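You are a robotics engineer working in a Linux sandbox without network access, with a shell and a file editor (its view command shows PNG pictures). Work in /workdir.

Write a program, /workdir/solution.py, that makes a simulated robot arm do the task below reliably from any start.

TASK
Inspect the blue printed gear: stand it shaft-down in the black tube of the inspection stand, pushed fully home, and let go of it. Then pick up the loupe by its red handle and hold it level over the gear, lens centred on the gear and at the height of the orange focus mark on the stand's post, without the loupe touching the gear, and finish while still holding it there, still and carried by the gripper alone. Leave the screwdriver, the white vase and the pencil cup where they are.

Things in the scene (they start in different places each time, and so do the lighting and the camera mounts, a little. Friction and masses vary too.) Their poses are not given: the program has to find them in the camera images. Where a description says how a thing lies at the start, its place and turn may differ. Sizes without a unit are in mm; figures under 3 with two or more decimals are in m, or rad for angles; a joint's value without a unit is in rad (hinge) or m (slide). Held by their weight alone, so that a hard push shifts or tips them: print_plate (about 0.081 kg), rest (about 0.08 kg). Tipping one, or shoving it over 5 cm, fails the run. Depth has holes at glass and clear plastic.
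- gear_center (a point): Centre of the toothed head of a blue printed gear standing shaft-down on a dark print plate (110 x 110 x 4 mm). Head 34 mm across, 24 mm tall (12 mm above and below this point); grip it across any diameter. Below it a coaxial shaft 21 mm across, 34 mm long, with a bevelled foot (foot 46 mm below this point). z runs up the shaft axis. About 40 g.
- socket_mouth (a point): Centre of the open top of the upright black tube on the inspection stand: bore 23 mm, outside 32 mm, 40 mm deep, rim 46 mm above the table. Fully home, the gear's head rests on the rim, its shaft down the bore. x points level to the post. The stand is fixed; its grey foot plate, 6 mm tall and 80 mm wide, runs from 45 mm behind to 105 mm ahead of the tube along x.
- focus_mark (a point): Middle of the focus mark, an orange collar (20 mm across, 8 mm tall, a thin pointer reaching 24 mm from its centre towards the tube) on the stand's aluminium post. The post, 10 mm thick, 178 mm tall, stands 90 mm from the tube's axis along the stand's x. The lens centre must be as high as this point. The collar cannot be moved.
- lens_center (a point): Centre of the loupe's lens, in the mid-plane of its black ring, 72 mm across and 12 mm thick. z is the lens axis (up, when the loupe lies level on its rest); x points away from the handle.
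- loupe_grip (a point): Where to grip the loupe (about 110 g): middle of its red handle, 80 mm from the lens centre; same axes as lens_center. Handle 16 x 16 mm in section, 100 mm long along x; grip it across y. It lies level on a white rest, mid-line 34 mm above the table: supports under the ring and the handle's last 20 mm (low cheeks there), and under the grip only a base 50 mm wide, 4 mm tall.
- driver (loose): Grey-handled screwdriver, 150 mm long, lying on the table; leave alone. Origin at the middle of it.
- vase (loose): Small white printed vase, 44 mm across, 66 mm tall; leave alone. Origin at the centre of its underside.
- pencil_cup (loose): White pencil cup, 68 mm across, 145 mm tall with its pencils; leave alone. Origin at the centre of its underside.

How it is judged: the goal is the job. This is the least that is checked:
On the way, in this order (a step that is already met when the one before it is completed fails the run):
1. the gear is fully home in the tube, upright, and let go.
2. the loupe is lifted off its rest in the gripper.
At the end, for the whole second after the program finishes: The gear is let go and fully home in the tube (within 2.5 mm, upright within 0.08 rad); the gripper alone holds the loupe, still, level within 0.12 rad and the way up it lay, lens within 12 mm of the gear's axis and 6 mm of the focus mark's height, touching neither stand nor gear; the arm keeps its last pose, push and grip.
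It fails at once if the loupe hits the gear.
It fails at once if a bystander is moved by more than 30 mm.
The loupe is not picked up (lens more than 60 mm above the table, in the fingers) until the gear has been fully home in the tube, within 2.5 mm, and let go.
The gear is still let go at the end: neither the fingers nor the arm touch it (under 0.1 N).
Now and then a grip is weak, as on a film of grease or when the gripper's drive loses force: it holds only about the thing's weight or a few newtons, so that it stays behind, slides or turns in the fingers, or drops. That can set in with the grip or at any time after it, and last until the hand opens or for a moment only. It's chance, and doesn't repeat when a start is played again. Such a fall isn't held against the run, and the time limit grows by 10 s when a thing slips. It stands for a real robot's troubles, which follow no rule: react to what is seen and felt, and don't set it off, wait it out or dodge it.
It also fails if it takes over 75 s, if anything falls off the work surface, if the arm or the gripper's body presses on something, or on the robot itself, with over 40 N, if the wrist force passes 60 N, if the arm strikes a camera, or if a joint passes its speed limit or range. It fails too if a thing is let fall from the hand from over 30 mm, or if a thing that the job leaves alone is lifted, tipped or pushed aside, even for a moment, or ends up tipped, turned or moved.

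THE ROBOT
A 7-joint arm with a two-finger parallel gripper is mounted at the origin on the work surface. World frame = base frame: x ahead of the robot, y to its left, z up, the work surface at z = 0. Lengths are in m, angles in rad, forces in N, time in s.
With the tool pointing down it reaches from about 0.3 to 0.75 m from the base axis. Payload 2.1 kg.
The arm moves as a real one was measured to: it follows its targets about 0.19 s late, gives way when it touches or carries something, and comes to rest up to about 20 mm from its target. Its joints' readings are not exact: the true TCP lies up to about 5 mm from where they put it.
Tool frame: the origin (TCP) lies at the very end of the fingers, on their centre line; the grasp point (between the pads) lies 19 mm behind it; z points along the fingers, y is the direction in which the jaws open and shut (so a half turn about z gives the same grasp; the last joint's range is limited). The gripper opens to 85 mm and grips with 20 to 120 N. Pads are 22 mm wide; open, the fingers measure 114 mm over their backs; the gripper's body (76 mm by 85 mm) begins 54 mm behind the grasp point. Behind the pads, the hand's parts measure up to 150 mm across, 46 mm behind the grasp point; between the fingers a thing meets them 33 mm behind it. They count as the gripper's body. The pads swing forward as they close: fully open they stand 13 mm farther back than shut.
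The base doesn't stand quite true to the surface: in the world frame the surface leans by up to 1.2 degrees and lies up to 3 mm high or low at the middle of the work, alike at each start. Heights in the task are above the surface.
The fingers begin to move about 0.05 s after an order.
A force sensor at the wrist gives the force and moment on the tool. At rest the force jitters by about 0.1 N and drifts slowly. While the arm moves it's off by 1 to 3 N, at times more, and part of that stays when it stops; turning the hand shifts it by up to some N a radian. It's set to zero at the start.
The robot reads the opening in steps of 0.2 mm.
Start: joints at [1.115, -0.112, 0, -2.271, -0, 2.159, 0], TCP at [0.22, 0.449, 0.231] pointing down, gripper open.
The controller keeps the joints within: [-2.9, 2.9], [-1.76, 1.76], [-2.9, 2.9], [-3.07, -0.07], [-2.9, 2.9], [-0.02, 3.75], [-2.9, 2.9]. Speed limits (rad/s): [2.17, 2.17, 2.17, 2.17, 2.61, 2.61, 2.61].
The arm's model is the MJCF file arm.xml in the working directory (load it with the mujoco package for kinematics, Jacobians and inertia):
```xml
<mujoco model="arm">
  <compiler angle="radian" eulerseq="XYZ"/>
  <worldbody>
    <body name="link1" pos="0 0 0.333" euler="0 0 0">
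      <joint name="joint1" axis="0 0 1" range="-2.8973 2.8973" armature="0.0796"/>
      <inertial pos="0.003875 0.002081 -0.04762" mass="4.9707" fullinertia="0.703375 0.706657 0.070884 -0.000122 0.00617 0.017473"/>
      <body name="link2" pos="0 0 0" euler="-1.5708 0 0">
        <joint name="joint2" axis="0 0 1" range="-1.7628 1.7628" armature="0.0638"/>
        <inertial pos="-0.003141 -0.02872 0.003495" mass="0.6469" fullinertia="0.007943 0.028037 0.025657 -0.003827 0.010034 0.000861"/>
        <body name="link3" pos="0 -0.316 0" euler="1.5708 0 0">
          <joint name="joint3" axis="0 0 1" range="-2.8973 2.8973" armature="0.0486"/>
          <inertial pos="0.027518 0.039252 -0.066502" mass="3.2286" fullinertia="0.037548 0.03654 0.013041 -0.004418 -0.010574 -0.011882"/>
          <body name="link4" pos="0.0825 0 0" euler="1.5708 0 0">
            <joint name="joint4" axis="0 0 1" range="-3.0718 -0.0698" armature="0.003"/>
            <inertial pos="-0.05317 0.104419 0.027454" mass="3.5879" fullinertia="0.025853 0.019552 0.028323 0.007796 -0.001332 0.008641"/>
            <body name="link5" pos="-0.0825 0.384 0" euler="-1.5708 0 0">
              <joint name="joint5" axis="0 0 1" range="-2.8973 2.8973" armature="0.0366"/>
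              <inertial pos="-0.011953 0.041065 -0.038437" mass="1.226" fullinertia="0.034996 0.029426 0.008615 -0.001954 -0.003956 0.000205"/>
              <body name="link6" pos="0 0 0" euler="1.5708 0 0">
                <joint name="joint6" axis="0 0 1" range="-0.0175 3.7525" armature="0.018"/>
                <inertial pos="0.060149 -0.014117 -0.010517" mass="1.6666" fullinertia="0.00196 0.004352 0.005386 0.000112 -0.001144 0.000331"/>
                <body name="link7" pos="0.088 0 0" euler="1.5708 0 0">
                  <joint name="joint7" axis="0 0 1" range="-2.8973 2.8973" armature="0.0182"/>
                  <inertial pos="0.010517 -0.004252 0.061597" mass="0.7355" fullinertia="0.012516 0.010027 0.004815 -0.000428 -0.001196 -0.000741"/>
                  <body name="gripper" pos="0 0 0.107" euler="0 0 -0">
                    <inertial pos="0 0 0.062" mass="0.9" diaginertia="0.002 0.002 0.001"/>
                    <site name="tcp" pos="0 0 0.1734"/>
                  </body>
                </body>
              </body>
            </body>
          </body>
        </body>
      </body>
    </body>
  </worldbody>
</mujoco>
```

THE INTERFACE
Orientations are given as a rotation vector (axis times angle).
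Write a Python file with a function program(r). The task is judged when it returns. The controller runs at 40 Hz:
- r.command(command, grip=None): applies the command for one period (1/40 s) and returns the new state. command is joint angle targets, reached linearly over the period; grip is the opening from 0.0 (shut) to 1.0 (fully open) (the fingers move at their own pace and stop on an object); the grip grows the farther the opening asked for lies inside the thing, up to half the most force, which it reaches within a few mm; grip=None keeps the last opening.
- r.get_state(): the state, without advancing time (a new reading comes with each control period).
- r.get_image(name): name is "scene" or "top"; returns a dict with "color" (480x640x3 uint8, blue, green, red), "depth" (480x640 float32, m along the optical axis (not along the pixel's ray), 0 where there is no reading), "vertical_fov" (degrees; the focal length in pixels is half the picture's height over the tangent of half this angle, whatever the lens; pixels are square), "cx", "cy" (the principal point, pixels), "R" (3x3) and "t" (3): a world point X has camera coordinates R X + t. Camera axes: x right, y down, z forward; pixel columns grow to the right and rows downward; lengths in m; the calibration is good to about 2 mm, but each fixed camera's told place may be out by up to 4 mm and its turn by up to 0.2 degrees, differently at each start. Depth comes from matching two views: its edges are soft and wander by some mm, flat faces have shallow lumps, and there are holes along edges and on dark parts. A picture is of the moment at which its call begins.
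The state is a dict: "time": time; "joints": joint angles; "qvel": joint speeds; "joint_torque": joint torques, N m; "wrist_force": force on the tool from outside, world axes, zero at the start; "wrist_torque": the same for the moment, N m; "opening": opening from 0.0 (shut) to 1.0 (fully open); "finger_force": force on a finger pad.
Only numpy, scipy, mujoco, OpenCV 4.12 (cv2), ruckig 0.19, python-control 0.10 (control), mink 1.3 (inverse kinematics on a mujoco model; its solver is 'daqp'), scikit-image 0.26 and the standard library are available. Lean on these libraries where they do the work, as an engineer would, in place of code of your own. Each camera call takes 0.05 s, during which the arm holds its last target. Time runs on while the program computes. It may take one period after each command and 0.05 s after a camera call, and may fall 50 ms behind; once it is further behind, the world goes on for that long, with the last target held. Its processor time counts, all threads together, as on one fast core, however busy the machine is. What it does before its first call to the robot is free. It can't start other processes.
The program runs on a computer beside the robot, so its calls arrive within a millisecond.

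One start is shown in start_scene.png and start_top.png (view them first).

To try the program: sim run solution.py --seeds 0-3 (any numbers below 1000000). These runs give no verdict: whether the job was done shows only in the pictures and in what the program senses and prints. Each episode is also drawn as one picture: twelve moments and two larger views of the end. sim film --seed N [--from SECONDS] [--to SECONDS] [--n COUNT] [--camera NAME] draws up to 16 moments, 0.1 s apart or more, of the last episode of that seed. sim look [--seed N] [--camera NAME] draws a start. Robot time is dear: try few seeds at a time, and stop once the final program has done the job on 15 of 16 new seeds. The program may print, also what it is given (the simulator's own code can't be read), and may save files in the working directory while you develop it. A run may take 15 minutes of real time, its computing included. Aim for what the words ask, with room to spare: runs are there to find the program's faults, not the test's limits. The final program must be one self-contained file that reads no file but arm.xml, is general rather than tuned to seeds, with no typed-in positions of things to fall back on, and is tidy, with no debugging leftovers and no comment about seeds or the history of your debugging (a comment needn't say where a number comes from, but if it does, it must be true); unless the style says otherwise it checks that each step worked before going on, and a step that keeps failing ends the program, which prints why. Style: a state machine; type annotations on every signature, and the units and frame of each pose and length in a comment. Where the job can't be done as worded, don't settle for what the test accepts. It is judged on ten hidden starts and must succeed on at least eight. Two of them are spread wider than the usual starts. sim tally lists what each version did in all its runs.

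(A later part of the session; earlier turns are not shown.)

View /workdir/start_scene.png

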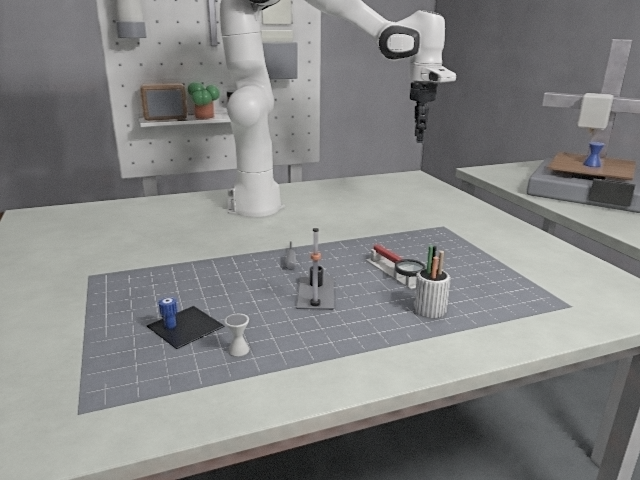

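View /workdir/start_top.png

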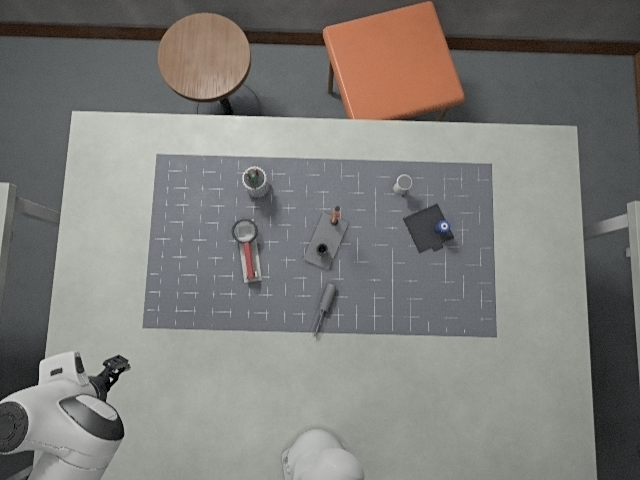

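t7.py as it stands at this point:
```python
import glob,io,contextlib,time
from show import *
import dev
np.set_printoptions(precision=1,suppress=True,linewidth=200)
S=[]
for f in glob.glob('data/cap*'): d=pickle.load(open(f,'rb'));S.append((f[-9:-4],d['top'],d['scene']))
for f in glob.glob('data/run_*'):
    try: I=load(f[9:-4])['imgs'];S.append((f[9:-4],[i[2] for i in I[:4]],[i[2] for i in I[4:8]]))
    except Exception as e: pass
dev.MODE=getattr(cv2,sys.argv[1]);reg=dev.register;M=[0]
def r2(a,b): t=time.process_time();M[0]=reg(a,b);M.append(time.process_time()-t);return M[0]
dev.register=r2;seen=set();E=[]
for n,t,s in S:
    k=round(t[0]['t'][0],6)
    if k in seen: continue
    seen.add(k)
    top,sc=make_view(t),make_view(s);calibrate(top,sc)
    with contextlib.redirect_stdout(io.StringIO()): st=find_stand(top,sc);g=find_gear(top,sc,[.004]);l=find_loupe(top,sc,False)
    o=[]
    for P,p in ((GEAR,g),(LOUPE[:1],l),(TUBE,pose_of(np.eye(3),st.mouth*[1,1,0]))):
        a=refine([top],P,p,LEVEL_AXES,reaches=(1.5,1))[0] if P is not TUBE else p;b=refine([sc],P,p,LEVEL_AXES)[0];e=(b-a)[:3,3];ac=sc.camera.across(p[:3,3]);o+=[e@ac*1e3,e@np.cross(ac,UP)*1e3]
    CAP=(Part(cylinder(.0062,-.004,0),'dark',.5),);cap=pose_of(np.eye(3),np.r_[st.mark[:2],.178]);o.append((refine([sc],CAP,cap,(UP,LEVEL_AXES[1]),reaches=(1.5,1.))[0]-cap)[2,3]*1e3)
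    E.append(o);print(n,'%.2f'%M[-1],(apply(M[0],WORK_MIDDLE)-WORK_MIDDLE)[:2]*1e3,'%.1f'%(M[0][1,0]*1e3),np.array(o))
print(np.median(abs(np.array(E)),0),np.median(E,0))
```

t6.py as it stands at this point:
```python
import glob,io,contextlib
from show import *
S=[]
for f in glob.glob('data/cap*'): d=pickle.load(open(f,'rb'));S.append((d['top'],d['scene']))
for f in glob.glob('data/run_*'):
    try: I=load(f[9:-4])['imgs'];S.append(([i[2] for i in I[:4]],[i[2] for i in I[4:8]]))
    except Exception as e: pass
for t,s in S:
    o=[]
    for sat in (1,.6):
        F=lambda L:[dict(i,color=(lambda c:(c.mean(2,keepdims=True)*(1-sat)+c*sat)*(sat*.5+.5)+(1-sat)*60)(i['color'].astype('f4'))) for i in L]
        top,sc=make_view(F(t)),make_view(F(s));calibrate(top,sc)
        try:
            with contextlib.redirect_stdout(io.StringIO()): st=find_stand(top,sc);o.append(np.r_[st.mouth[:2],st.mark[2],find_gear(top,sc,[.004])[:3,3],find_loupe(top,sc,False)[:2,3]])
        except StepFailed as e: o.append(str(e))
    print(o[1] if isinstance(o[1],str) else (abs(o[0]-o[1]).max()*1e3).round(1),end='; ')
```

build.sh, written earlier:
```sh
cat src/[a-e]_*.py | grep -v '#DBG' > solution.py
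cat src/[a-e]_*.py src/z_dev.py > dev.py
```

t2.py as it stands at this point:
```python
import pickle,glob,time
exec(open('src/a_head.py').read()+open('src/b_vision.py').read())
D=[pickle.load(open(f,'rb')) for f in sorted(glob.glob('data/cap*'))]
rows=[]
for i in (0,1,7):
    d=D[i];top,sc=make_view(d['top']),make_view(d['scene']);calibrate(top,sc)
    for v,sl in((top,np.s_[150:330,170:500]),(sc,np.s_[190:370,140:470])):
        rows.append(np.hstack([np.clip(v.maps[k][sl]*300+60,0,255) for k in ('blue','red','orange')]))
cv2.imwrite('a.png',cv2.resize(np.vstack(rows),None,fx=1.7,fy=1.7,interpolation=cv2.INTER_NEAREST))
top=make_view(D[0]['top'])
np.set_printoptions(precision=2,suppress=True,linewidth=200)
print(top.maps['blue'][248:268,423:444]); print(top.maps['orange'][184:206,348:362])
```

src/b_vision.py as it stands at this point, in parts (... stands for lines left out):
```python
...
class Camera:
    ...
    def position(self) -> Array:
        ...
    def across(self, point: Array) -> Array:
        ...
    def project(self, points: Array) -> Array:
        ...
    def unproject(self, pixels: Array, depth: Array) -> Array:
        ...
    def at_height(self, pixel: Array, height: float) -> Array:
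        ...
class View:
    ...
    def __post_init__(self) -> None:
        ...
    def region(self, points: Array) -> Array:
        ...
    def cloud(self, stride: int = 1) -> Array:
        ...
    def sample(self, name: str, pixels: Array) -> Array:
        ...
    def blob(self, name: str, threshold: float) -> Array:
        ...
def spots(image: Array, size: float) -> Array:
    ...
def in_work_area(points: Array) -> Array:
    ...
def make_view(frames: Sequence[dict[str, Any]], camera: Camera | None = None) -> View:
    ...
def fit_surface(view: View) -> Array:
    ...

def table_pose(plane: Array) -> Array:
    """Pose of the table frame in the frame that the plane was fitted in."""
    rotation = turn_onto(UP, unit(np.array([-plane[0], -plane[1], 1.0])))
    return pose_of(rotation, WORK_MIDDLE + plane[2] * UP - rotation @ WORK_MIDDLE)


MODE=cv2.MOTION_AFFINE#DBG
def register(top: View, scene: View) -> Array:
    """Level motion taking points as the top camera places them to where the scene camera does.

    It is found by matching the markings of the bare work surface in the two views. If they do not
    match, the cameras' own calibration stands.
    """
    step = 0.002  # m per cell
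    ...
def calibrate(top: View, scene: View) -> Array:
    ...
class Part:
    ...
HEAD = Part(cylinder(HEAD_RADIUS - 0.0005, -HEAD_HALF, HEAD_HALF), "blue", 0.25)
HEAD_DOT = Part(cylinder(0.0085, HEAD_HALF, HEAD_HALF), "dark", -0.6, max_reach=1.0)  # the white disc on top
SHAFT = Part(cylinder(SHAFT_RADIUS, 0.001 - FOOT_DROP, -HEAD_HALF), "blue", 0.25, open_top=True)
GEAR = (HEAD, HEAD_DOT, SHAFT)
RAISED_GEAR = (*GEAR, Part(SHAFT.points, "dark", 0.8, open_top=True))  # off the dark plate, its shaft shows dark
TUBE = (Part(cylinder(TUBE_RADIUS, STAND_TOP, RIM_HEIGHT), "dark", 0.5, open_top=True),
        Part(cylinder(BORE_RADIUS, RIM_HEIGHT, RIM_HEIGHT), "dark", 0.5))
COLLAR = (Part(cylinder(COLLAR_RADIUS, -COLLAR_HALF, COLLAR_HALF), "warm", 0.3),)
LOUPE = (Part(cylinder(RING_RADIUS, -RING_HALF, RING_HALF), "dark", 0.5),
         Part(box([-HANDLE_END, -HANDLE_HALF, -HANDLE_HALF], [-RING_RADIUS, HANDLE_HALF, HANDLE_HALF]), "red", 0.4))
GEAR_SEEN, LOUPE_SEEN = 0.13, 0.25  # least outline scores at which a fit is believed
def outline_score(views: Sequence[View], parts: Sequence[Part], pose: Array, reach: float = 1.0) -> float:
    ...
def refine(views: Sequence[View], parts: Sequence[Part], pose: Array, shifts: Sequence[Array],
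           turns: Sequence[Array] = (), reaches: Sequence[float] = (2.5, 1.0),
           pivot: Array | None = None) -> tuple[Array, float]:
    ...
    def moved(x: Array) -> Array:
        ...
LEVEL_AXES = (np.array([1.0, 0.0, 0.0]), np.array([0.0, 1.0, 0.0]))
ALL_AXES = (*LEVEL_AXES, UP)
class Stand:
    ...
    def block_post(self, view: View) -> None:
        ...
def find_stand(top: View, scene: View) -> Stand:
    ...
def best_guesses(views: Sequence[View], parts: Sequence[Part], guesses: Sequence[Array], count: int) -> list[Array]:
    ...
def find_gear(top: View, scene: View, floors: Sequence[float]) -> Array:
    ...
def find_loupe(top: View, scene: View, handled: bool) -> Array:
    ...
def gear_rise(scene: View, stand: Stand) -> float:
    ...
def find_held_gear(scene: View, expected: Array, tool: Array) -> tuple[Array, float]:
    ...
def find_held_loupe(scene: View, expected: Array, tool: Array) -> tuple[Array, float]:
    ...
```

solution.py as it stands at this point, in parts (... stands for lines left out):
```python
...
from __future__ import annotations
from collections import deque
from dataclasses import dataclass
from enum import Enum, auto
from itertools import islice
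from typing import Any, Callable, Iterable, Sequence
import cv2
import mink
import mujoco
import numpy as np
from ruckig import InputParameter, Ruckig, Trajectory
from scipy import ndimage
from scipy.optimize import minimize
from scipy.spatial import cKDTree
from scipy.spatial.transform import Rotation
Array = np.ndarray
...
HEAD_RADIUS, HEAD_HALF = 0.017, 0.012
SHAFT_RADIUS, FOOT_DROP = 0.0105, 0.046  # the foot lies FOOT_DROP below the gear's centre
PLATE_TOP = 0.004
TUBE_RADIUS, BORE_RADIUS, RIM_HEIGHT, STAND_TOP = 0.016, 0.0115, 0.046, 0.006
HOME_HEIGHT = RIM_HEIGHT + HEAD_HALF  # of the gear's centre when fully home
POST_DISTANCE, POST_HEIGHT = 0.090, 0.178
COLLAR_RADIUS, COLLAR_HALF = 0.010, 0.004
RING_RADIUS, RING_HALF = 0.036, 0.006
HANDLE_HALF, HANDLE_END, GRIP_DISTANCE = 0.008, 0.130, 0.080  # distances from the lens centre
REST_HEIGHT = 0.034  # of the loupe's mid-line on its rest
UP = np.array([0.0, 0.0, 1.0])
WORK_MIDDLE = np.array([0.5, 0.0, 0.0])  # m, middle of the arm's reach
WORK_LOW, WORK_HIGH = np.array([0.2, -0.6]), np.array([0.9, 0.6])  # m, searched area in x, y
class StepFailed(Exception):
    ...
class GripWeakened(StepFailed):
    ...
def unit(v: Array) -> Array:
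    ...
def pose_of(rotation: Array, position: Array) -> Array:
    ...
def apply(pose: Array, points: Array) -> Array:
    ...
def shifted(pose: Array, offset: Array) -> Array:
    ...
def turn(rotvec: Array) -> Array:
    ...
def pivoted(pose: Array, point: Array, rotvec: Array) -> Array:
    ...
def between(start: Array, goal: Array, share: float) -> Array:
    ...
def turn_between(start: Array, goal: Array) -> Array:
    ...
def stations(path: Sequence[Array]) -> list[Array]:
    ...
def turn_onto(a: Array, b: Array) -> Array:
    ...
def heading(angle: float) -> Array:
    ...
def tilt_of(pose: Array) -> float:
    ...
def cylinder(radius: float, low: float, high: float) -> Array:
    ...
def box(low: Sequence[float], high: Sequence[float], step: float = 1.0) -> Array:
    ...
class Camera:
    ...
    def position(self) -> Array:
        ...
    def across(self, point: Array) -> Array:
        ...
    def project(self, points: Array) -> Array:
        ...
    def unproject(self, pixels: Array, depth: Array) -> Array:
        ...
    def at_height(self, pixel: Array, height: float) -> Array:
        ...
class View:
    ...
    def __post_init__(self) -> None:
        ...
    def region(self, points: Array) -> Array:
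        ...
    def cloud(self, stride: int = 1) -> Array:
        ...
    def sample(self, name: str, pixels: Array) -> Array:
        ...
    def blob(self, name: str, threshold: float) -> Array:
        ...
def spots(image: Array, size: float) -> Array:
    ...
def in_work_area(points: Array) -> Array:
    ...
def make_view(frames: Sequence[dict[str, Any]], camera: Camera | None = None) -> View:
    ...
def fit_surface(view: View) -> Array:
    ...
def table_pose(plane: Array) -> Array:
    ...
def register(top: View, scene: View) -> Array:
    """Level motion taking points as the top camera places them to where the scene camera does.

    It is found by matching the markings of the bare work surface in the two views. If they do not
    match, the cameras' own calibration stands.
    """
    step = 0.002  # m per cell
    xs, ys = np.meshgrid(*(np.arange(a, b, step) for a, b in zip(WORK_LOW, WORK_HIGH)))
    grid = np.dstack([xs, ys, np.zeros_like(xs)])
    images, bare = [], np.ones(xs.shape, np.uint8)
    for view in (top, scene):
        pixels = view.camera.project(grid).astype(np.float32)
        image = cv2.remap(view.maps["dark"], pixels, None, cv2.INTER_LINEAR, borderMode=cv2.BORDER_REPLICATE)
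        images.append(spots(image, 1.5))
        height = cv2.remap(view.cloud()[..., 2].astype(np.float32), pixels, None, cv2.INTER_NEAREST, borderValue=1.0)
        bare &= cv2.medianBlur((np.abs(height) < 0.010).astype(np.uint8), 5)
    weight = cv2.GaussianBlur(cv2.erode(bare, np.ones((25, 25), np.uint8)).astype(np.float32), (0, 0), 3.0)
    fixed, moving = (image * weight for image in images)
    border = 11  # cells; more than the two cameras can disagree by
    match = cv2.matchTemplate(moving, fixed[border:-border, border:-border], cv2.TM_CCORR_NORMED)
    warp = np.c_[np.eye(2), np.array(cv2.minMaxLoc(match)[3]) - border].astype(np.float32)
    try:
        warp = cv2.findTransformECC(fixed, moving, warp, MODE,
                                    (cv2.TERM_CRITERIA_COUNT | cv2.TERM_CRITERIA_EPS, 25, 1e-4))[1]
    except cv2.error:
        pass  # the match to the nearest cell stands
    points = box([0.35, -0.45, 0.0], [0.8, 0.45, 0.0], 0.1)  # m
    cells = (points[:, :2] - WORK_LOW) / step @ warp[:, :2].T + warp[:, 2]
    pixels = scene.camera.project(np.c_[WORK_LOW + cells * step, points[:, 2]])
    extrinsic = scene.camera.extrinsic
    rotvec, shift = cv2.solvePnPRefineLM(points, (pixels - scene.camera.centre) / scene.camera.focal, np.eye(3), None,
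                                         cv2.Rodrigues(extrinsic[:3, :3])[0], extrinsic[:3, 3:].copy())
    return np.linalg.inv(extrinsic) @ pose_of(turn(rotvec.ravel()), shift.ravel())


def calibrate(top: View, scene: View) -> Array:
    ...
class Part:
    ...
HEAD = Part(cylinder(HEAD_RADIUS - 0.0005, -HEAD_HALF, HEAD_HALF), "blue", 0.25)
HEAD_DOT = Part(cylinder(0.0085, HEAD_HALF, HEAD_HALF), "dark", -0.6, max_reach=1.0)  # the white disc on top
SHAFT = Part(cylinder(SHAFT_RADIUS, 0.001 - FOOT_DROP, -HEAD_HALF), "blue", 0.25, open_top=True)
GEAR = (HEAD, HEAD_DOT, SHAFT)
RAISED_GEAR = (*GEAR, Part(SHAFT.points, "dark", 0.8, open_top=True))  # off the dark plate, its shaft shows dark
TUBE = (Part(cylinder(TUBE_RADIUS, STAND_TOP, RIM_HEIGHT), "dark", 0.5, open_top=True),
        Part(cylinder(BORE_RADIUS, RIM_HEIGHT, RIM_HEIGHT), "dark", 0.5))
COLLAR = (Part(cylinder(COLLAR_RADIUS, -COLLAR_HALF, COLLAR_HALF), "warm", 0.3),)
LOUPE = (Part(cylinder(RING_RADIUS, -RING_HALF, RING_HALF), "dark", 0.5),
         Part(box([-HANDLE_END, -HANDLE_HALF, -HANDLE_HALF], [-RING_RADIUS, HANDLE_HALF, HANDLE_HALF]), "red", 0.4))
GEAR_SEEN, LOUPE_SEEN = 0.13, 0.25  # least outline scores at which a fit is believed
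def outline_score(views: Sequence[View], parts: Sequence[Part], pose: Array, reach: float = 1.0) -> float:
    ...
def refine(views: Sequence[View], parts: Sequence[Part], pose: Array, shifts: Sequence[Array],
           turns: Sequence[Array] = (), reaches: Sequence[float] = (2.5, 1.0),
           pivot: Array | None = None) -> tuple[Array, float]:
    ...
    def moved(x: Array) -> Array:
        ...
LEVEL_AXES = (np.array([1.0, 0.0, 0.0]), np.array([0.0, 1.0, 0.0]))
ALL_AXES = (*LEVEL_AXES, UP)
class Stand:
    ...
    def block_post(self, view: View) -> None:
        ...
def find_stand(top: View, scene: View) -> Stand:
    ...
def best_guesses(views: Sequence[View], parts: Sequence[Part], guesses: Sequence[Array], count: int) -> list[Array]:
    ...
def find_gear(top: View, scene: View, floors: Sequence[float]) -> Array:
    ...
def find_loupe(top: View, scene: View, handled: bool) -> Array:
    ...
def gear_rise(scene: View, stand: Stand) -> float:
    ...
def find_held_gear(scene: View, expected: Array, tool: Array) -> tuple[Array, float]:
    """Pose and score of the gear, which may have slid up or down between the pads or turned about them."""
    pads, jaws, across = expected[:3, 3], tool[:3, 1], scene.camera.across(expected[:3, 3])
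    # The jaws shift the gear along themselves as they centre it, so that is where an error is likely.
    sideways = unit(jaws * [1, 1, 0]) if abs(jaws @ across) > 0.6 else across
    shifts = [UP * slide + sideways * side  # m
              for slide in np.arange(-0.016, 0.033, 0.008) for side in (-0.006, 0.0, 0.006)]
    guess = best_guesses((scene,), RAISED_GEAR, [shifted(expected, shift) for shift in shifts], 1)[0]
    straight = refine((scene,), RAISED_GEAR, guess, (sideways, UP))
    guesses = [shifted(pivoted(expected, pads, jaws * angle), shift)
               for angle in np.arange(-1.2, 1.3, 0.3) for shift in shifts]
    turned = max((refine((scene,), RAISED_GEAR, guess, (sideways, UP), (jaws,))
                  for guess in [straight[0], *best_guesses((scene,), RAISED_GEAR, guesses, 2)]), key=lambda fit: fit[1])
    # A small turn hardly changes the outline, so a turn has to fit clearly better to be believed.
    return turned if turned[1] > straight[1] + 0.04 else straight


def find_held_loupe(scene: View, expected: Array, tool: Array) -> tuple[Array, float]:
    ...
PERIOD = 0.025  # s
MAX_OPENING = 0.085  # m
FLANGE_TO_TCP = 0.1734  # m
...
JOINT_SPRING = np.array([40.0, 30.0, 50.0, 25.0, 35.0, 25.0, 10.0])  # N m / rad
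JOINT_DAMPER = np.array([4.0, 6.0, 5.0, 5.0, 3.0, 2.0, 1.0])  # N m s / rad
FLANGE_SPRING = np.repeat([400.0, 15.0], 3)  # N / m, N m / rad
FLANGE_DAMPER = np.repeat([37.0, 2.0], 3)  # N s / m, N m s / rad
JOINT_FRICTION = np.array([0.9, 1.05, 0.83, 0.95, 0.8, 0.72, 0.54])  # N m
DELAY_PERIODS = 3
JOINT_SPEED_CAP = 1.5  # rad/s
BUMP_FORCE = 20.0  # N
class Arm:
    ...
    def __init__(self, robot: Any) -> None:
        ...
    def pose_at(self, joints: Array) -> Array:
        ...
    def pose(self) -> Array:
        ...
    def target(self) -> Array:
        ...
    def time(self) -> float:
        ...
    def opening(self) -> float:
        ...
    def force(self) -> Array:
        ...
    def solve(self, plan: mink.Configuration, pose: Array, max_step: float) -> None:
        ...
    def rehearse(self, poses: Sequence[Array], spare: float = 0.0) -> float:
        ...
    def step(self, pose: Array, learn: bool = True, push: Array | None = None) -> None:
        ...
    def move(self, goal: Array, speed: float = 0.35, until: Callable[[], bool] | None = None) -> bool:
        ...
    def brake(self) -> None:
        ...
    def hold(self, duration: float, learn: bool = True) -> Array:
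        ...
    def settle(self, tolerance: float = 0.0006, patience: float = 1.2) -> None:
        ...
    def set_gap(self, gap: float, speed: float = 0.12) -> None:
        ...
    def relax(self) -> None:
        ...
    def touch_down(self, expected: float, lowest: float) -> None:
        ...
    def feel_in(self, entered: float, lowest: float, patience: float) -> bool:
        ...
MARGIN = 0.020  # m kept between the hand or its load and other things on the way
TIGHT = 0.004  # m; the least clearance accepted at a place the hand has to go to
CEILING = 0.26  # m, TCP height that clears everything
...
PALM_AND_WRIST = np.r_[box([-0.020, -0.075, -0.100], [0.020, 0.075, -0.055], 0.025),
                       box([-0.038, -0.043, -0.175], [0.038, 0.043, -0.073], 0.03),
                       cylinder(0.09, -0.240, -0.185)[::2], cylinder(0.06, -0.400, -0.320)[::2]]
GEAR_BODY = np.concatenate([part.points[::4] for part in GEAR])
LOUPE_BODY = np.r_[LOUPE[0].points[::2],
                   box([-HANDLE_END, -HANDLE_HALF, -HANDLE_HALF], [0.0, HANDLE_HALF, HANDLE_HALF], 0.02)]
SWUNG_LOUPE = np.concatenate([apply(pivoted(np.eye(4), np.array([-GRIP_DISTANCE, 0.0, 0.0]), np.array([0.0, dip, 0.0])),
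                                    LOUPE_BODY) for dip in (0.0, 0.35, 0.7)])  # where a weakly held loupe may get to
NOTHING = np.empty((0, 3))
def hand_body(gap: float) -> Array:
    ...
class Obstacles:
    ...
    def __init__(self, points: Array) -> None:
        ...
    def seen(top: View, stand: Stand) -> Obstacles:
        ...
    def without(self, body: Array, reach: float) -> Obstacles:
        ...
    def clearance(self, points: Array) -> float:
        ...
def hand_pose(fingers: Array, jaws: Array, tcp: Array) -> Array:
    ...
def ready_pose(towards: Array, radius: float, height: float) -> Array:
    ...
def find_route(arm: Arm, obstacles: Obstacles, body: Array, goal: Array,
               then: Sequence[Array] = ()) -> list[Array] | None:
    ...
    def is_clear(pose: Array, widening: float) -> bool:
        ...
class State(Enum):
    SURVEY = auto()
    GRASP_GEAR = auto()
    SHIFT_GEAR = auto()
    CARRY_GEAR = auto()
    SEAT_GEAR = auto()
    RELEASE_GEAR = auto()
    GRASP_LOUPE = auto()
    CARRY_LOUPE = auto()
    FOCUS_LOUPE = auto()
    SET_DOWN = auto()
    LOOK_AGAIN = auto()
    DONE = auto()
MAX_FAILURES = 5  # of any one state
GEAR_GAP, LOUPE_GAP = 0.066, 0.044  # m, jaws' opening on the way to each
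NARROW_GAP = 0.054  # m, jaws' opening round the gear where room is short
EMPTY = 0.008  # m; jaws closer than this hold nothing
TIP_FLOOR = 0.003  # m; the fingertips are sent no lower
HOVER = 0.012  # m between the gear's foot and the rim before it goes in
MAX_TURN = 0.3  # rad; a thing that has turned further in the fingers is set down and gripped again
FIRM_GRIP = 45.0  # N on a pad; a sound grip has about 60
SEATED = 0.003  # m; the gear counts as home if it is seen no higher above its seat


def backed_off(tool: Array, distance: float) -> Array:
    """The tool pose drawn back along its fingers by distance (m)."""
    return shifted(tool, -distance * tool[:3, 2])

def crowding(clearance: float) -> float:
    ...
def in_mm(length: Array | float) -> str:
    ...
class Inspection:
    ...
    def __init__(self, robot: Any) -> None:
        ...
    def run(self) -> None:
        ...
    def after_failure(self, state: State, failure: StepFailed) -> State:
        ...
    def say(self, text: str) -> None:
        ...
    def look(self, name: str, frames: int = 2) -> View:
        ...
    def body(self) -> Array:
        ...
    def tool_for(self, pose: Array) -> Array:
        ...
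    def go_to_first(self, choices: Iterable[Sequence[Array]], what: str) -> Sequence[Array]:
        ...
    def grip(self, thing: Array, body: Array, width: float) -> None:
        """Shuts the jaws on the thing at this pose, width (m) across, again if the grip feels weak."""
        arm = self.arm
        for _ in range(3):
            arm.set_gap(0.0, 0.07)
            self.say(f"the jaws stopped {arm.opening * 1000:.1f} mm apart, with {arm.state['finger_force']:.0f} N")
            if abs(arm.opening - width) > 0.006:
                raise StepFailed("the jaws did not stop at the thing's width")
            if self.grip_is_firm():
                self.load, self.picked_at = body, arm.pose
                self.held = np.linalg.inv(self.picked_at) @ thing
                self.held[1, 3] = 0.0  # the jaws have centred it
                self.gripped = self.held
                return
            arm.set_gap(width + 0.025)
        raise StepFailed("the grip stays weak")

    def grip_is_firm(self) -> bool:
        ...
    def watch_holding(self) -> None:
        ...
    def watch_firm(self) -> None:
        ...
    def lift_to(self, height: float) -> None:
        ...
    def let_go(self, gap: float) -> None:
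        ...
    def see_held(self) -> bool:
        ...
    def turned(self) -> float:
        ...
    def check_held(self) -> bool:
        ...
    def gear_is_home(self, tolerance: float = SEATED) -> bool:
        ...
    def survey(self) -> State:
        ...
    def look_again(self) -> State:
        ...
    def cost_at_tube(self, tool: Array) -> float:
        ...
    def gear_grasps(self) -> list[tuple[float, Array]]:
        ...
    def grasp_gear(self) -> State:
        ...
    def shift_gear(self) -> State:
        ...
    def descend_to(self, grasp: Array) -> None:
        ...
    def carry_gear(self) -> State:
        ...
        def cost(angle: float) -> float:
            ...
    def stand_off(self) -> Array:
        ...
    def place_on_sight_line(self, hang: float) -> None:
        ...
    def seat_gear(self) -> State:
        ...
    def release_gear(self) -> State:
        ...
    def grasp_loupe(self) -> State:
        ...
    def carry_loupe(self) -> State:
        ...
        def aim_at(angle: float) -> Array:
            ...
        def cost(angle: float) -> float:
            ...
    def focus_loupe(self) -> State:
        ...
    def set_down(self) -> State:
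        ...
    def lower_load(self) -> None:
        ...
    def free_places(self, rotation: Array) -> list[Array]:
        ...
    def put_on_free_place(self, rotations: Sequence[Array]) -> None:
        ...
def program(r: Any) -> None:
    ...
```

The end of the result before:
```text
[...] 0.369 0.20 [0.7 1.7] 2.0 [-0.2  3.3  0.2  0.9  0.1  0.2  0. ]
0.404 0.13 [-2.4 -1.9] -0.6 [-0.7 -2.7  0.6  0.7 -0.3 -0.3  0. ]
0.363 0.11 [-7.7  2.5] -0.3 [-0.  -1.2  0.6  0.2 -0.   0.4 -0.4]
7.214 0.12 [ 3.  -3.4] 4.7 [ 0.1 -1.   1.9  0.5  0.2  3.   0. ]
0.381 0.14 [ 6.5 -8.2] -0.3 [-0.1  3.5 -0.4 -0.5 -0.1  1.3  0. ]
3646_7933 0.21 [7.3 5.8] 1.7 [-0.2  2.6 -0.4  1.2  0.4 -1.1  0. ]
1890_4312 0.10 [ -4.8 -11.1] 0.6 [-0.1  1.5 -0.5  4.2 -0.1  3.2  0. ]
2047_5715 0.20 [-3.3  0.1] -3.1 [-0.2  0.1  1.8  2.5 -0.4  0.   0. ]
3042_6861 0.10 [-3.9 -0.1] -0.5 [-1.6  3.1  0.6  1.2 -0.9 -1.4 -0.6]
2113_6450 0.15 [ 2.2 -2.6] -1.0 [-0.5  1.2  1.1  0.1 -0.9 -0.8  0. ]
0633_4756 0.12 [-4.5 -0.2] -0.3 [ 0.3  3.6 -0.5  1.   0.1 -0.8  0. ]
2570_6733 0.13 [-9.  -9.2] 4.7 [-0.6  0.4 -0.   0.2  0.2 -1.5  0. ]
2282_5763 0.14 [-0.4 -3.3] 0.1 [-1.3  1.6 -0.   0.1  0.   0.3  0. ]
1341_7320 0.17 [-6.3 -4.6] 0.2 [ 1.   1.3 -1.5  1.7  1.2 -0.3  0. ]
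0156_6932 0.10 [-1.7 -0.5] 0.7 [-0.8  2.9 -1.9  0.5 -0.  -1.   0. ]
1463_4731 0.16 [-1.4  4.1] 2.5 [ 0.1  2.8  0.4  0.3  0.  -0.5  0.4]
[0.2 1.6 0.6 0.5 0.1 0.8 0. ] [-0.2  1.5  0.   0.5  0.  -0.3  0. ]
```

```bash
cd /workdir; python3 - <<'E'
def sub(s,a,b):
    assert a in s,a
    return s.replace(a,b)
s=open('src/b_vision.py').read()
s=sub(s,"MODE=cv2.MOTION_AFFINE#DBG\n","");s=sub(s,"warp, MODE,","warp, cv2.MOTION_AFFINE,")
a=s.index('    """Level motion taking');b=s.index("    step = 0.002")
s=s[:a]+'''    """Pose taking points as the top camera places them to where the scene camera does.

    It is found by matching the markings of the bare work surface in the two views.
    """
'''+s[b:]
s=sub(s,"points = box([0.35, -0.45, 0.0], [0.8, 0.45, 0.0], 0.1)  # m","points = box([*WORK_LOW + 0.1, 0.0], [*WORK_HIGH - 0.1, 0.0], 0.1)  # m, on the surface")
s=sub(s,"straight[1] + 0.04","straight[1] + 0.08")
open('src/b_vision.py','w').write(s)
s=open('src/e_task.py').read()
s=sub(s,"SEATED = 0.003  # m; the gear counts as home if it is seen no higher above its seat","SEATED = 0.006  # m; the gear, felt to stop, must be seen no higher above its seat (the camera is good to 0.003)")
open('src/e_task.py','w').write(s)
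E
sh build.sh; awk 'length>120{print FILENAME": "FNR": "length}' solution.py; OMP_NUM_THREADS=1 python3 t7.py MOTION_AFFINE | tail -4; OMP_NUM_THREADS=1 python3 t6.py; echo;  md5sum solution.py; sim run solution.py --seeds 200-207 > f2.txt 2>&1; grep -v -e '  [A-Z_]*$' -e printed -e 'jaws stopped' f2.txt
```

```text
1341_7320 0.17 [-6.4 -4.5] 0.1 [ 0.9  1.3 -0.5  1.9  1.2 -0.3  0. ]
0156_6932 0.10 [-1.7 -0.5] 0.7 [-0.8  2.9 -1.9  0.5 -0.  -1.1  0. ]
1463_4731 0.15 [-1.5  4.1] 2.4 [ 0.2  2.6  0.5  0.3  0.  -0.4  0.4]
[0.2 1.6 0.5 0.5 0.1 0.8 0. ] [-0.2  1.5  0.   0.5 -0.  -0.3  0. ]
0.3; 0.4; 0.3; 0.2; 0.2; 0.3; 1.0; 0.1; 0.3; 0.9; 0.5; 0.8; 0.3; 0.3; 0.3; 0.2; 0.4; 0.1; 0.1; 0.1; 1.0; 0.3; 0.2; 0.3; 0.1; 0.2; 
3831662ef79052c3ff0e3be3d663fa47  solution.py
seed 200: ran (21.98 s, 0.76 s of it while the program computed)
  peaks (forces smoothed over 0.04 s; joint_speed as a share of its limit): {'wrist_N': 6.3, 'joint_speed': 0.46}
      8.9 s  it is seen [-0.2 -3.  -0.4] mm from where expected, turned by 0.00 rad
     13.1 s  the hand went 34.8 mm down with the gear, [-0.7 -0.6] mm from where it was aimed
     13.1 s  the gear is seen -2.1 mm above its seat
     14.3 s  the gear is seen -2.1 mm above its seat
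     18.6 s  it is seen [-0.5 -0.8 -0.7] mm from where expected, turned by 0.01 rad
     20.6 s  it is seen [0.3 0.6 0.3] mm from where expected, turned by 0.01 rad
     20.7 s  the lens is [-0.2  0.3  0.8] mm from its place, 0.00 rad from level
     20.7 s  DONE: the gear is home and the loupe is held over it
seed 201: ran (21.23 s, 0.81 s of it while the program computed)
  peaks (forces smoothed over 0.04 s; joint_speed as a share of its limit): {'wrist_N': 5.81, 'joint_speed': 0.32}
      8.1 s  it is seen [-0.1  3.8  0.8] mm from where expected, turned by 0.00 rad
     12.1 s  the hand went 33.4 mm down with the gear, [ 0.6 -0.1] mm from where it was aimed
     12.1 s  the gear is seen 0.2 mm above its seat
     13.3 s  the gear is seen -1.1 mm above its seat
     17.8 s  it is seen [-0.1 -0.7  0.1] mm from where expected, turned by 0.00 rad
     19.8 s  it is seen [-0.   0.   0.7] mm from where expected, turned by 0.01 rad
     19.9 s  the lens is [-0.8  0.3  1.1] mm from its place, 0.01 rad from level
     19.9 s  DONE: the gear is home and the loupe is held over it
seed 202: ran (21.8 s, 0.72 s of it while the program computed)
  peaks (forces smoothed over 0.04 s; joint_speed as a share of its limit): {'wrist_N': 4.58, 'joint_speed': 0.35}
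      7.5 s  it is seen [-0.   1.1 -1.1] mm from where expected, turned by 0.00 rad
     11.4 s  the hand went 35.1 mm down with the gear, [-0.2  0.2] mm from where it was aimed
     11.4 s  the gear is seen -0.2 mm above its seat
     12.6 s  the gear is seen 0.3 mm above its seat
     17.7 s  it is seen [ 0.   0.5 -0.7] mm from where expected, turned by 0.01 rad
     19.9 s  it is seen [-1.5 -3.6  0.1] mm from where expected, turned by 0.01 rad
     20.0 s  the lens is [-2.3 -4.1  0.1] mm from its place, 0.00 rad from level
     20.4 s  it is seen [-0.1 -0.4 -0.2] mm from where expected, turned by 0.01 rad
     20.5 s  the lens is [-0.4 -0.7  0. ] mm from its place, 0.00 rad from level
     20.5 s  DONE: the gear is home and the loupe is held over it
seed 203: ran (23.24 s, 0.74 s of it while the program computed)
  peaks (forces smoothed over 0.04 s; joint_speed as a share of its limit): {'wrist_N': 4.56, 'joint_speed': 0.48}
      8.0 s  it is seen [-0.6  4.5 -0.1] mm from where expected, turned by 0.00 rad
     13.0 s  the hand went 33.6 mm down with the gear, [0.3 0.1] mm from where it was aimed
     13.0 s  the gear is seen 0.4 mm above its seat
     14.3 s  the gear is seen 1.3 mm above its seat
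     19.5 s  it is seen [-2.3 -3.2 -1.4] mm from where expected, turned by 0.02 rad
     21.8 s  it is seen [ 0.7  2.5 -0.3] mm from where expected, turned by 0.02 rad
     21.9 s  the lens is [ 0.2  2.1 -0.2] mm from its place, 0.00 rad from level
     21.9 s  DONE: the gear is home and the loupe is held over it
seed 204: ran (29.72 s, 1.25 s of it while the program computed)
  peaks (forces smoothed over 0.04 s; joint_speed as a share of its limit): {'wrist_N': 6.09, 'joint_speed': 0.53}
      7.9 s  it is seen [-0.1  0.8 -0.6] mm from where expected, turned by 0.00 rad
     11.9 s  the hand went 35.1 mm down with the gear, [-0.6 -0. ] mm from where it was aimed
     11.9 s  the gear is seen -2.4 mm above its seat
     13.1 s  the gear is seen -0.8 mm above its seat
     16.9 s  CARRY_LOUPE failed: the grip lost its force
     20.4 s  the gear is seen -1.0 mm above its seat
     26.1 s  it is seen [-0.1 -0.6 -0.6] mm from where expected, turned by 0.01 rad
     28.3 s  it is seen [-1.  -2.   0.2] mm from where expected, turned by 0.01 rad
     28.4 s  the lens is [-1.4 -1.7  0.5] mm from its place, 0.00 rad from level
     28.4 s  DONE: the gear is home and the loupe is held over it
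seed 205: ran (21.16 s, 0.81 s of it while the program computed)
  peaks (forces smoothed over 0.04 s; joint_speed as a share of its limit): {'wrist_N': 5.74, 'joint_speed': 0.48}
      8.0 s  it is seen [-0.1  3.6 -1.2] mm from where expected, turned by 0.00 rad
     12.1 s  the hand went 35.1 mm down with the gear, [-0.3  0.2] mm from where it was aimed
     12.1 s  the gear is seen -1.1 mm above its seat
     13.4 s  the gear is seen -0.8 mm above its seat
     18.2 s  it is seen [ 0.2  1.4 -0. ] mm from where expected, turned by 0.00 rad
     19.7 s  it is seen [-0.6 -1.5  0.6] mm from where expected, turned by 0.01 rad
     19.9 s  the lens is [-0.9 -2.1  1. ] mm from its place, 0.01 rad from level
     19.9 s  DONE: the gear is home and the loupe is held over it
seed 206: ran (21.11 s, 0.71 s of it while the program computed)
  peaks (forces smoothed over 0.04 s; joint_speed as a share of its limit): {'wrist_N': 4.92, 'joint_speed': 0.45}
      7.8 s  it is seen [-0.1  3.3 -2.3] mm from where expected, turned by 0.00 rad
     12.2 s  the hand went 36.4 mm down with the gear, [-0.5 -0.2] mm from where it was aimed
     12.2 s  the gear is seen -0.1 mm above its seat
     13.4 s  the gear is seen 0.0 mm above its seat
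     18.1 s  it is seen [ 0.1  0.2 -0.3] mm from where expected, turned by 0.00 rad
     19.7 s  it is seen [-0.6 -1.4 -0. ] mm from where expected, turned by 0.00 rad
     19.8 s  the lens is [-1.2 -0.8 -0. ] mm from its place, 0.00 rad from level
     19.8 s  DONE: the gear is home and the loupe is held over it
seed 207: ran (28.61 s, 1.16 s of it while the program computed)
  peaks (forces smoothed over 0.04 s; joint_speed as a share of its limit): {'wrist_N': 5.29, 'joint_speed': 0.54}
      5.3 s  CARRY_GEAR failed: the grip lost its force
     15.5 s  it is seen [ 0.   1.6 -0.8] mm from where expected, turned by 0.00 rad
     19.4 s  the hand went 33.1 mm down with the gear, [-0.6 -0.6] mm from where it was aimed
     19.4 s  the gear is seen -0.3 mm above its seat
     20.6 s  the gear is seen -1.0 mm above its seat
     25.2 s  it is seen [-2.2 -3.5 -0.6] mm from where expected, turned by 0.01 rad
     27.2 s  it is seen [-0.3 -0.6  0.4] mm from where expected, turned by 0.00 rad
     27.3 s  the lens is [-1.  -1.   1.2] mm from its place, 0.01 rad from level
     27.3 s  DONE: the gear is home and the loupe is held over it
seed 200 drawn, picture: /workdir/pics/film_51_200.png
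seed 201 drawn, picture: /workdir/pics/film_51_201.png
seed 202 drawn, picture: /workdir/pics/film_51_202.png
seed 203 drawn, picture: /workdir/pics/film_51_203.png
seed 204 drawn, picture: /workdir/pics/film_51_204.png
seed 205 drawn, picture: /workdir/pics/film_51_205.png
seed 206 drawn, picture: /workdir/pics/film_51_206.png
seed 207 drawn, picture: /workdir/pics/film_51_207.png
8 run
```

```bash
cd /workdir; sim run solution.py --seeds 208-215 > f3.txt 2>&1; grep -v -e '  [A-Z_]*$' -e printed -e drawn -e 'jaws stopped' f3.txt; python3 - <<'E'
import re,cv2,numpy as np
F=re.findall(r'seed (\d+) drawn, picture: (\S+)',open('f2.txt').read()+open('f3.txt').read());T=[]
for s,f in F:
    im=cv2.imread(f)[675+120:675+370,600+80:600+480];im=cv2.resize(im,None,fx=1.2,fy=1.2,interpolation=cv2.INTER_CUBIC);cv2.putText(im,s,(5,25),0,.8,(0,0,255),2);T.append(im)
cv2.imwrite('a.png',np.vstack([np.hstack(T[i:i+4]) for i in range(0,16,4)]))
E
```

View /workdir/a.png

```text
seed 208: ran (24.61 s, 0.71 s of it while the program computed)
  peaks (forces smoothed over 0.04 s; joint_speed as a share of its limit): {'wrist_N': 5.82, 'joint_speed': 0.47}
     10.7 s  it is seen [-0.4  0.9  0.2] mm from where expected, turned by 0.00 rad
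     14.7 s  the hand went 34.7 mm down with the gear, [ 2.3 -0.1] mm from where it was aimed
     14.7 s  the gear is seen -0.4 mm above its seat
     15.9 s  the gear is seen -0.5 mm above its seat
     20.5 s  it is seen [-0.6 -0.8 -0.9] mm from where expected, turned by 0.01 rad
     22.4 s  it is seen [1.8 4.1 0.8] mm from where expected, turned by 0.00 rad
     22.5 s  the lens is [1.3 3.3 0.5] mm from its place, 0.01 rad from level
     23.2 s  it is seen [-1.4 -3.1  0.1] mm from where expected, turned by 0.00 rad
     23.3 s  the lens is [-1.  -2.7 -0.1] mm from its place, 0.00 rad from level
     23.3 s  DONE: the gear is home and the loupe is held over it
seed 209: ran (32.09 s, 1.24 s of it while the program computed)
  peaks (forces smoothed over 0.04 s; joint_speed as a share of its limit): {'wrist_N': 6.76, 'joint_speed': 0.53}
      7.3 s  it is seen [-0.2 -1.7 -1.1] mm from where expected, turned by 0.00 rad
     12.3 s  the hand went 35.5 mm down with the gear, [-0.7  0.4] mm from where it was aimed
     12.3 s  the gear is seen 0.2 mm above its seat
     13.5 s  the gear is seen 0.5 mm above its seat
     17.2 s  CARRY_LOUPE failed: the grip lost its force
     21.7 s  the gear is seen 0.4 mm above its seat
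     27.8 s  it is seen [ 0.2  2.  -0.6] mm from where expected, turned by 0.01 rad
     30.7 s  it is seen [-0.6 -1.8 -0.1] mm from where expected, turned by 0.01 rad
     30.8 s  the lens is [-1.2 -2.3  0.5] mm from its place, 0.00 rad from level
     30.8 s  DONE: the gear is home and the loupe is held over it
seed 210: ran (21.9 s, 0.72 s of it while the program computed)
  peaks (forces smoothed over 0.04 s; joint_speed as a share of its limit): {'wrist_N': 5.23, 'joint_speed': 0.39}
      9.0 s  it is seen [-0.5 -2.5 -0.3] mm from where expected, turned by 0.00 rad
     12.9 s  the hand went 34.5 mm down with the gear, [ 0.4 -0. ] mm from where it was aimed
     12.9 s  the gear is seen 0.5 mm above its seat
     14.2 s  the gear is seen 0.8 mm above its seat
     18.9 s  it is seen [-0.2 -0.3 -0.3] mm from where expected, turned by 0.00 rad
     20.5 s  it is seen [0.3 0.8 0.4] mm from where expected, turned by 0.00 rad
     20.6 s  the lens is [ 0.   1.6 -0.3] mm from its place, 0.00 rad from level
     20.6 s  DONE: the gear is home and the loupe is held over it
seed 211: ran (31.11 s, 1.26 s of it while the program computed)
  peaks (forces smoothed over 0.04 s; joint_speed as a share of its limit): {'wrist_N': 6.96, 'joint_speed': 0.53}
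      9.7 s  it is seen [-0.  -1.7 -0.8] mm from where expected, turned by 0.00 rad
     13.7 s  the hand went 34.8 mm down with the gear, [2.3 0.3] mm from where it was aimed
     13.7 s  the gear is seen -1.4 mm above its seat
     14.9 s  the gear is seen -0.8 mm above its seat
     18.2 s  CARRY_LOUPE failed: the grip lost its force
     21.9 s  the gear is seen -0.9 mm above its seat
     28.1 s  it is seen [-1.2 -1.8 -1.1] mm from where expected, turned by 0.01 rad
     29.7 s  it is seen [0.4 1.  1. ] mm from where expected, turned by 0.00 rad
     29.8 s  the lens is [-0.4  0.6  1.3] mm from its place, 0.01 rad from level
     29.8 s  DONE: the gear is home and the loupe is held over it
seed 212: ran (32.22 s, 1.34 s of it while the program computed)
  peaks (forces smoothed over 0.04 s; joint_speed as a share of its limit): {'wrist_N': 5.2, 'joint_speed': 0.5}
      4.9 s  CARRY_GEAR failed: the grip lost its force
     18.1 s  it is seen [-0.7  3.9  0.7] mm from where expected, turned by 0.00 rad
     22.5 s  the hand went 34.3 mm down with the gear, [-0.1  0.4] mm from where it was aimed
     22.5 s  the gear is seen -1.3 mm above its seat
     23.7 s  the gear is seen 2.1 mm above its seat
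     28.8 s  it is seen [-0.3 -2.4  0.8] mm from where expected, turned by 0.01 rad
     30.8 s  it is seen [-0.8 -1.7 -0.7] mm from where expected, turned by 0.00 rad
     30.9 s  the lens is [-1.4 -1.  -0.8] mm from its place, 0.01 rad from level
     30.9 s  DONE: the gear is home and the loupe is held over it
seed 213: ran (30.74 s, 1.19 s of it while the program computed)
  peaks (forces smoothed over 0.04 s; joint_speed as a share of its limit): {'wrist_N': 6.75, 'joint_speed': 0.52}
      7.9 s  it is seen [-0.2  2.7  0.3] mm from where expected, turned by 0.00 rad
     12.0 s  the hand went 34.2 mm down with the gear, [-0.7  0.3] mm from where it was aimed
     12.0 s  the gear is seen 0.3 mm above its seat
     13.2 s  the gear is seen -0.5 mm above its seat
     16.8 s  CARRY_LOUPE failed: the grip lost its force
     20.6 s  the gear is seen -0.6 mm above its seat
     26.9 s  it is seen [-1.3 -1.8  1.7] mm from where expected, turned by 0.02 rad
     29.3 s  it is seen [-0.  -0.   0.3] mm from where expected, turned by 0.02 rad
     29.4 s  the lens is [-0.6 -0.4  0.7] mm from its place, 0.01 rad from level
     29.4 s  DONE: the gear is home and the loupe is held over it
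seed 214: ran (25.09 s, 0.79 s of it while the program computed)
  peaks (forces smoothed over 0.04 s; joint_speed as a share of its limit): {'wrist_N': 7.78, 'joint_speed': 0.5}
      9.4 s  it is seen [-0.  -1.1 -0.7] mm from where expected, turned by 0.00 rad
     13.4 s  the hand went 35.1 mm down with the gear, [ 1.2 -0.5] mm from where it was aimed
     13.4 s  the gear is seen -2.0 mm above its seat
     14.7 s  the gear is seen -1.2 mm above its seat
     20.0 s  it is seen [ 0.1  0.1 -0.2] mm from where expected, turned by 0.00 rad
     23.1 s  it is seen [0.1 0.3 1. ] mm from where expected, turned by 0.01 rad
     23.2 s  the lens is [0.8 0.3 1.9] mm from its place, 0.02 rad from level
     23.7 s  it is seen [ 0.   0.  -0.5] mm from where expected, turned by 0.00 rad
     23.8 s  the lens is [-0.1 -0.1 -0.2] mm from its place, 0.00 rad from level
     23.8 s  DONE: the gear is home and the loupe is held over it
seed 215: ran (21.31 s, 0.73 s of it while the program computed)
  peaks (forces smoothed over 0.04 s; joint_speed as a share of its limit): {'wrist_N': 5.37, 'joint_speed': 0.35}
      7.8 s  it is seen [-0.1  6.7 -1.4] mm from where expected, turned by 0.00 rad
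     11.8 s  the hand went 35.2 mm down with the gear, [-0.5  0.7] mm from where it was aimed
     11.8 s  the gear is seen -3.0 mm above its seat
     13.0 s  the gear is seen 0.3 mm above its seat
     18.1 s  it is seen [-0.  -0.4 -0.2] mm from where expected, turned by 0.00 rad
     19.9 s  it is seen [-0.7 -1.6  0.1] mm from where expected, turned by 0.00 rad
     20.0 s  the lens is [-1.  -2.5 -0.5] mm from its place, 0.00 rad from level
     20.0 s  DONE: the gear is home and the loupe is held over it
8 run
```

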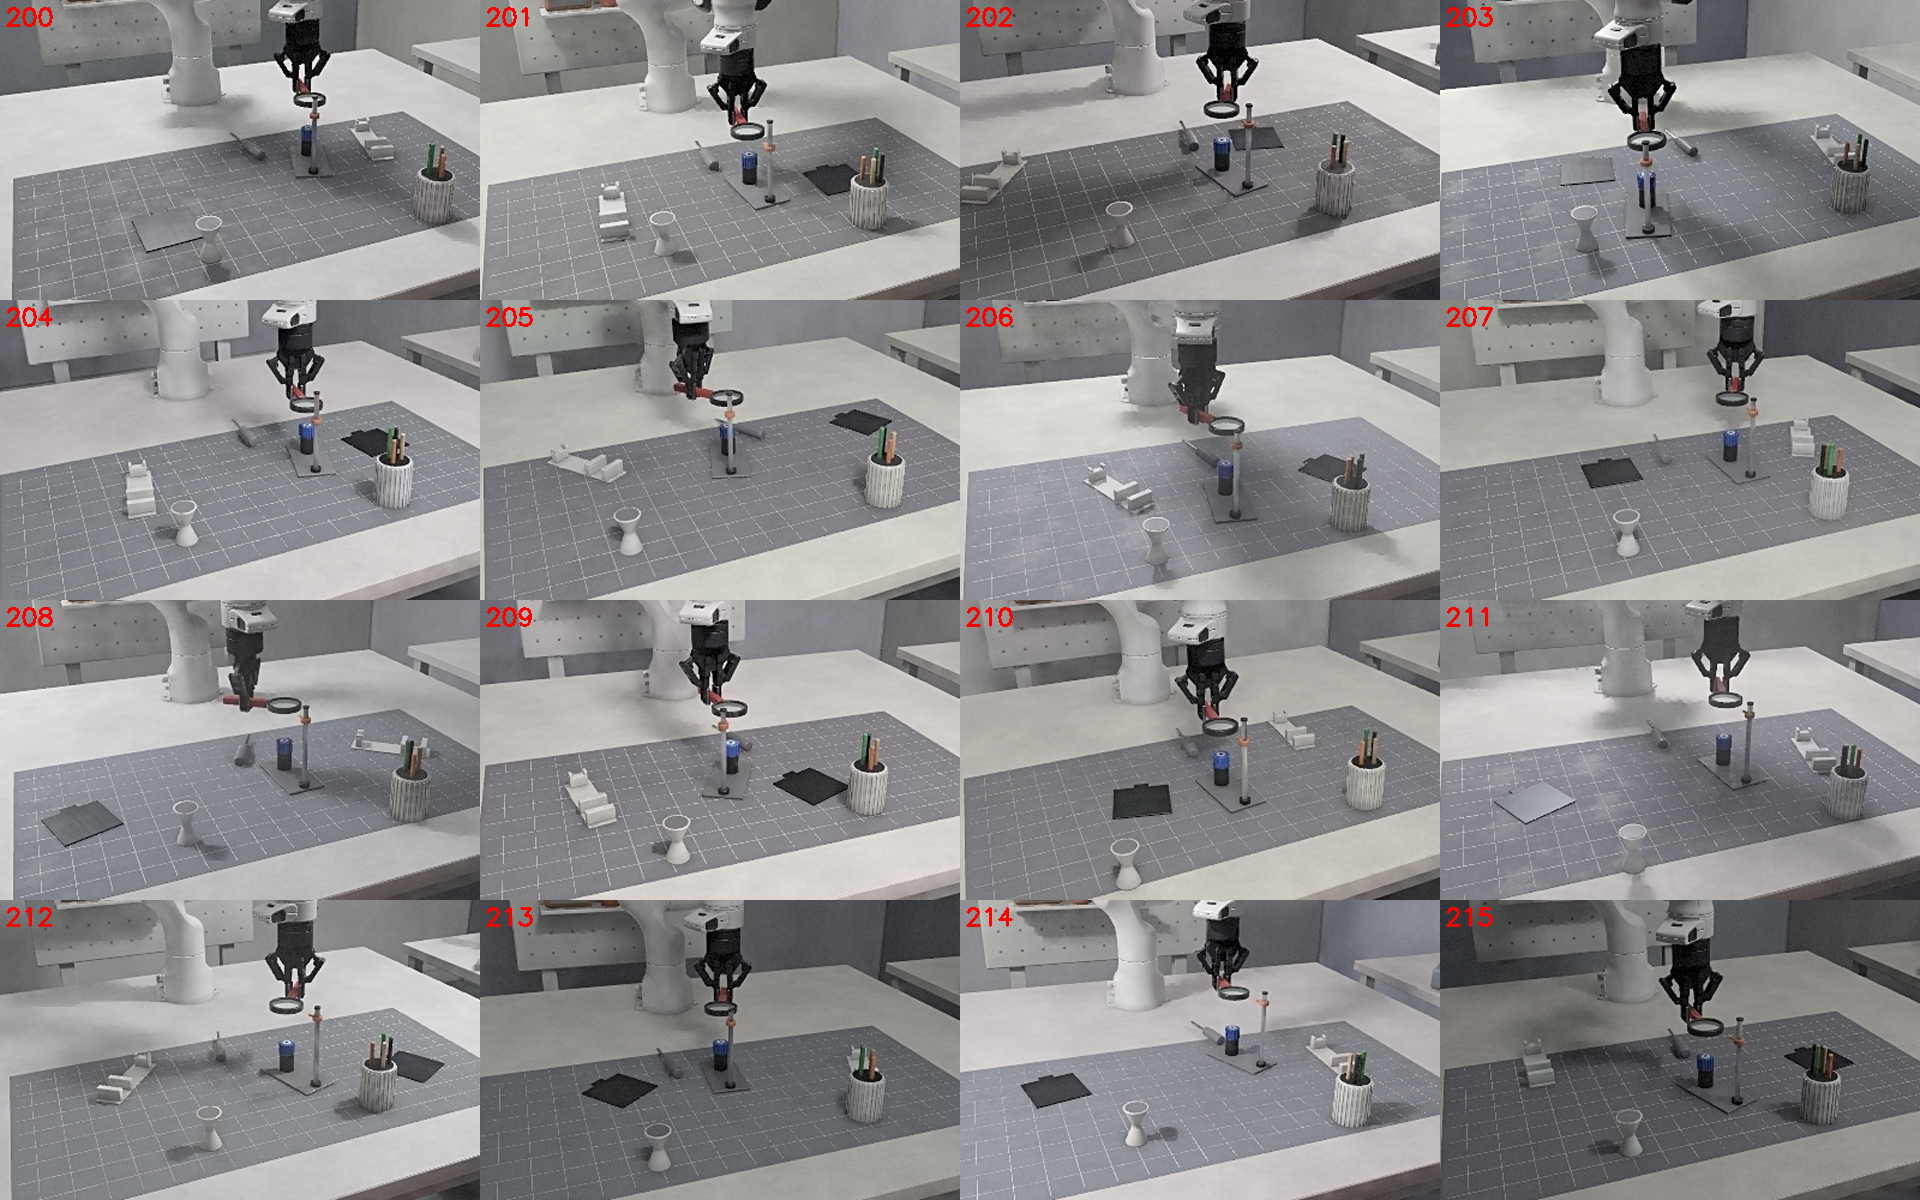

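```bash
cd /workdir && md5sum solution.py && sim tally | tail -40
```

```text
3831662ef79052c3ff0e3be3d663fa47  solution.py
versions 1-2: 9 runs
version 3, dev.py: 2 runs, on seeds 0-1; peak wrist force 39 N, highest fall 0 mm, largest shift of a thing to be left alone 0 mm
version 4, dev.py: 4 runs, on seeds 0,2-4; peak wrist force 7 N, highest fall 0 mm, largest shift of a thing to be left alone 2 mm
version 5, dev_tip.py: 2 runs, on seeds 4-5; peak wrist force 17 N, highest fall 9 mm, largest shift of a thing to be left alone 5 mm
version 6, dev_weak.py: 3 runs, on seeds 2-3,6; peak wrist force 14 N, highest fall 5 mm, largest shift of a thing to be left alone 2 mm
version 7, dev.py: 8 runs, on seeds 10-17; peak wrist force 8 N, highest fall 0 mm, largest shift of a thing to be left alone 2 mm
version 8, dev_weak.py: 1 runs, on seeds 12; peak wrist force 13 N, highest fall 83 mm, largest shift of a thing to be left alone 2 mm
version 9, dev_drop.py: 1 runs, on seeds 14; peak wrist force 5 N, highest fall 49 mm, largest shift of a thing to be left alone 5 mm
version 10, dev_weak.py: 1 runs, on seeds 12; peak wrist force 9 N, highest fall 71 mm, largest shift of a thing to be left alone 1 mm
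version 11, dev_miss.py: 1 runs, on seeds 15; peak wrist force 5 N, highest fall 0 mm, largest shift of a thing to be left alone 0 mm
version 12, solution.py: 8 runs, on seeds 100-107; peak wrist force 7 N, highest fall 5 mm, largest shift of a thing to be left alone 1 mm
version 13, dev.py: 3 runs, on seeds 102-103,105; peak wrist force 6 N, highest fall 0 mm, largest shift of a thing to be left alone 1 mm
version 14, solution.py as it stands: 16 runs, on seeds 200-215; peak wrist force 8 N, highest fall 0 mm, largest shift of a thing to be left alone 5 mm
```

```bash
cd /workdir && sim tally | head -5; sim --help 2>&1 | head -30; sim film --help 2>&1 | head -20; ls -t | head -50
```

```text
versions 1-2: 9 runs
version 3, dev.py: 2 runs, on seeds 0-1; peak wrist force 39 N, highest fall 0 mm, largest shift of a thing to be left alone 0 mm
version 4, dev.py: 4 runs, on seeds 0,2-4; peak wrist force 7 N, highest fall 0 mm, largest shift of a thing to be left alone 2 mm
version 5, dev_tip.py: 2 runs, on seeds 4-5; peak wrist force 17 N, highest fall 9 mm, largest shift of a thing to be left alone 5 mm
version 6, dev_weak.py: 3 runs, on seeds 2-3,6; peak wrist force 14 N, highest fall 5 mm, largest shift of a thing to be left alone 2 mm
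usage: sim [-h] {run,look,film,tally} ...

positional arguments:
  {run,look,film,tally}

options:
  -h, --help            show this help message and exit
usage: sim film [-h] [--seed SEED] [--from START] [--to STOP] [--n N]
                [--camera CAMERA]

options:
  -h, --help       show this help message and exit
  --seed SEED
  --from START
  --to STOP
  --n N
  --camera CAMERA
a.png
f3.txt
pics
f2.txt
dev_weak.py
dev_tip.py
dev_miss.py
dev_drop.py
dev.py
solution.py
t7.py
b_old.py
b.png
c.png
r2.txt
data
f1.txt
faults
t6.py
t3.py
geo.py
chk.py
r1.txt
t5.py
build.sh
show.py
t4.py
src
tune2.py
tune.py
sur.py
fit.py
pl.py
ident.py
t1.py
t2.py
p1.py
v2.py
v.py
cap.py
arm.xml
start_scene.png
start_top.png
```

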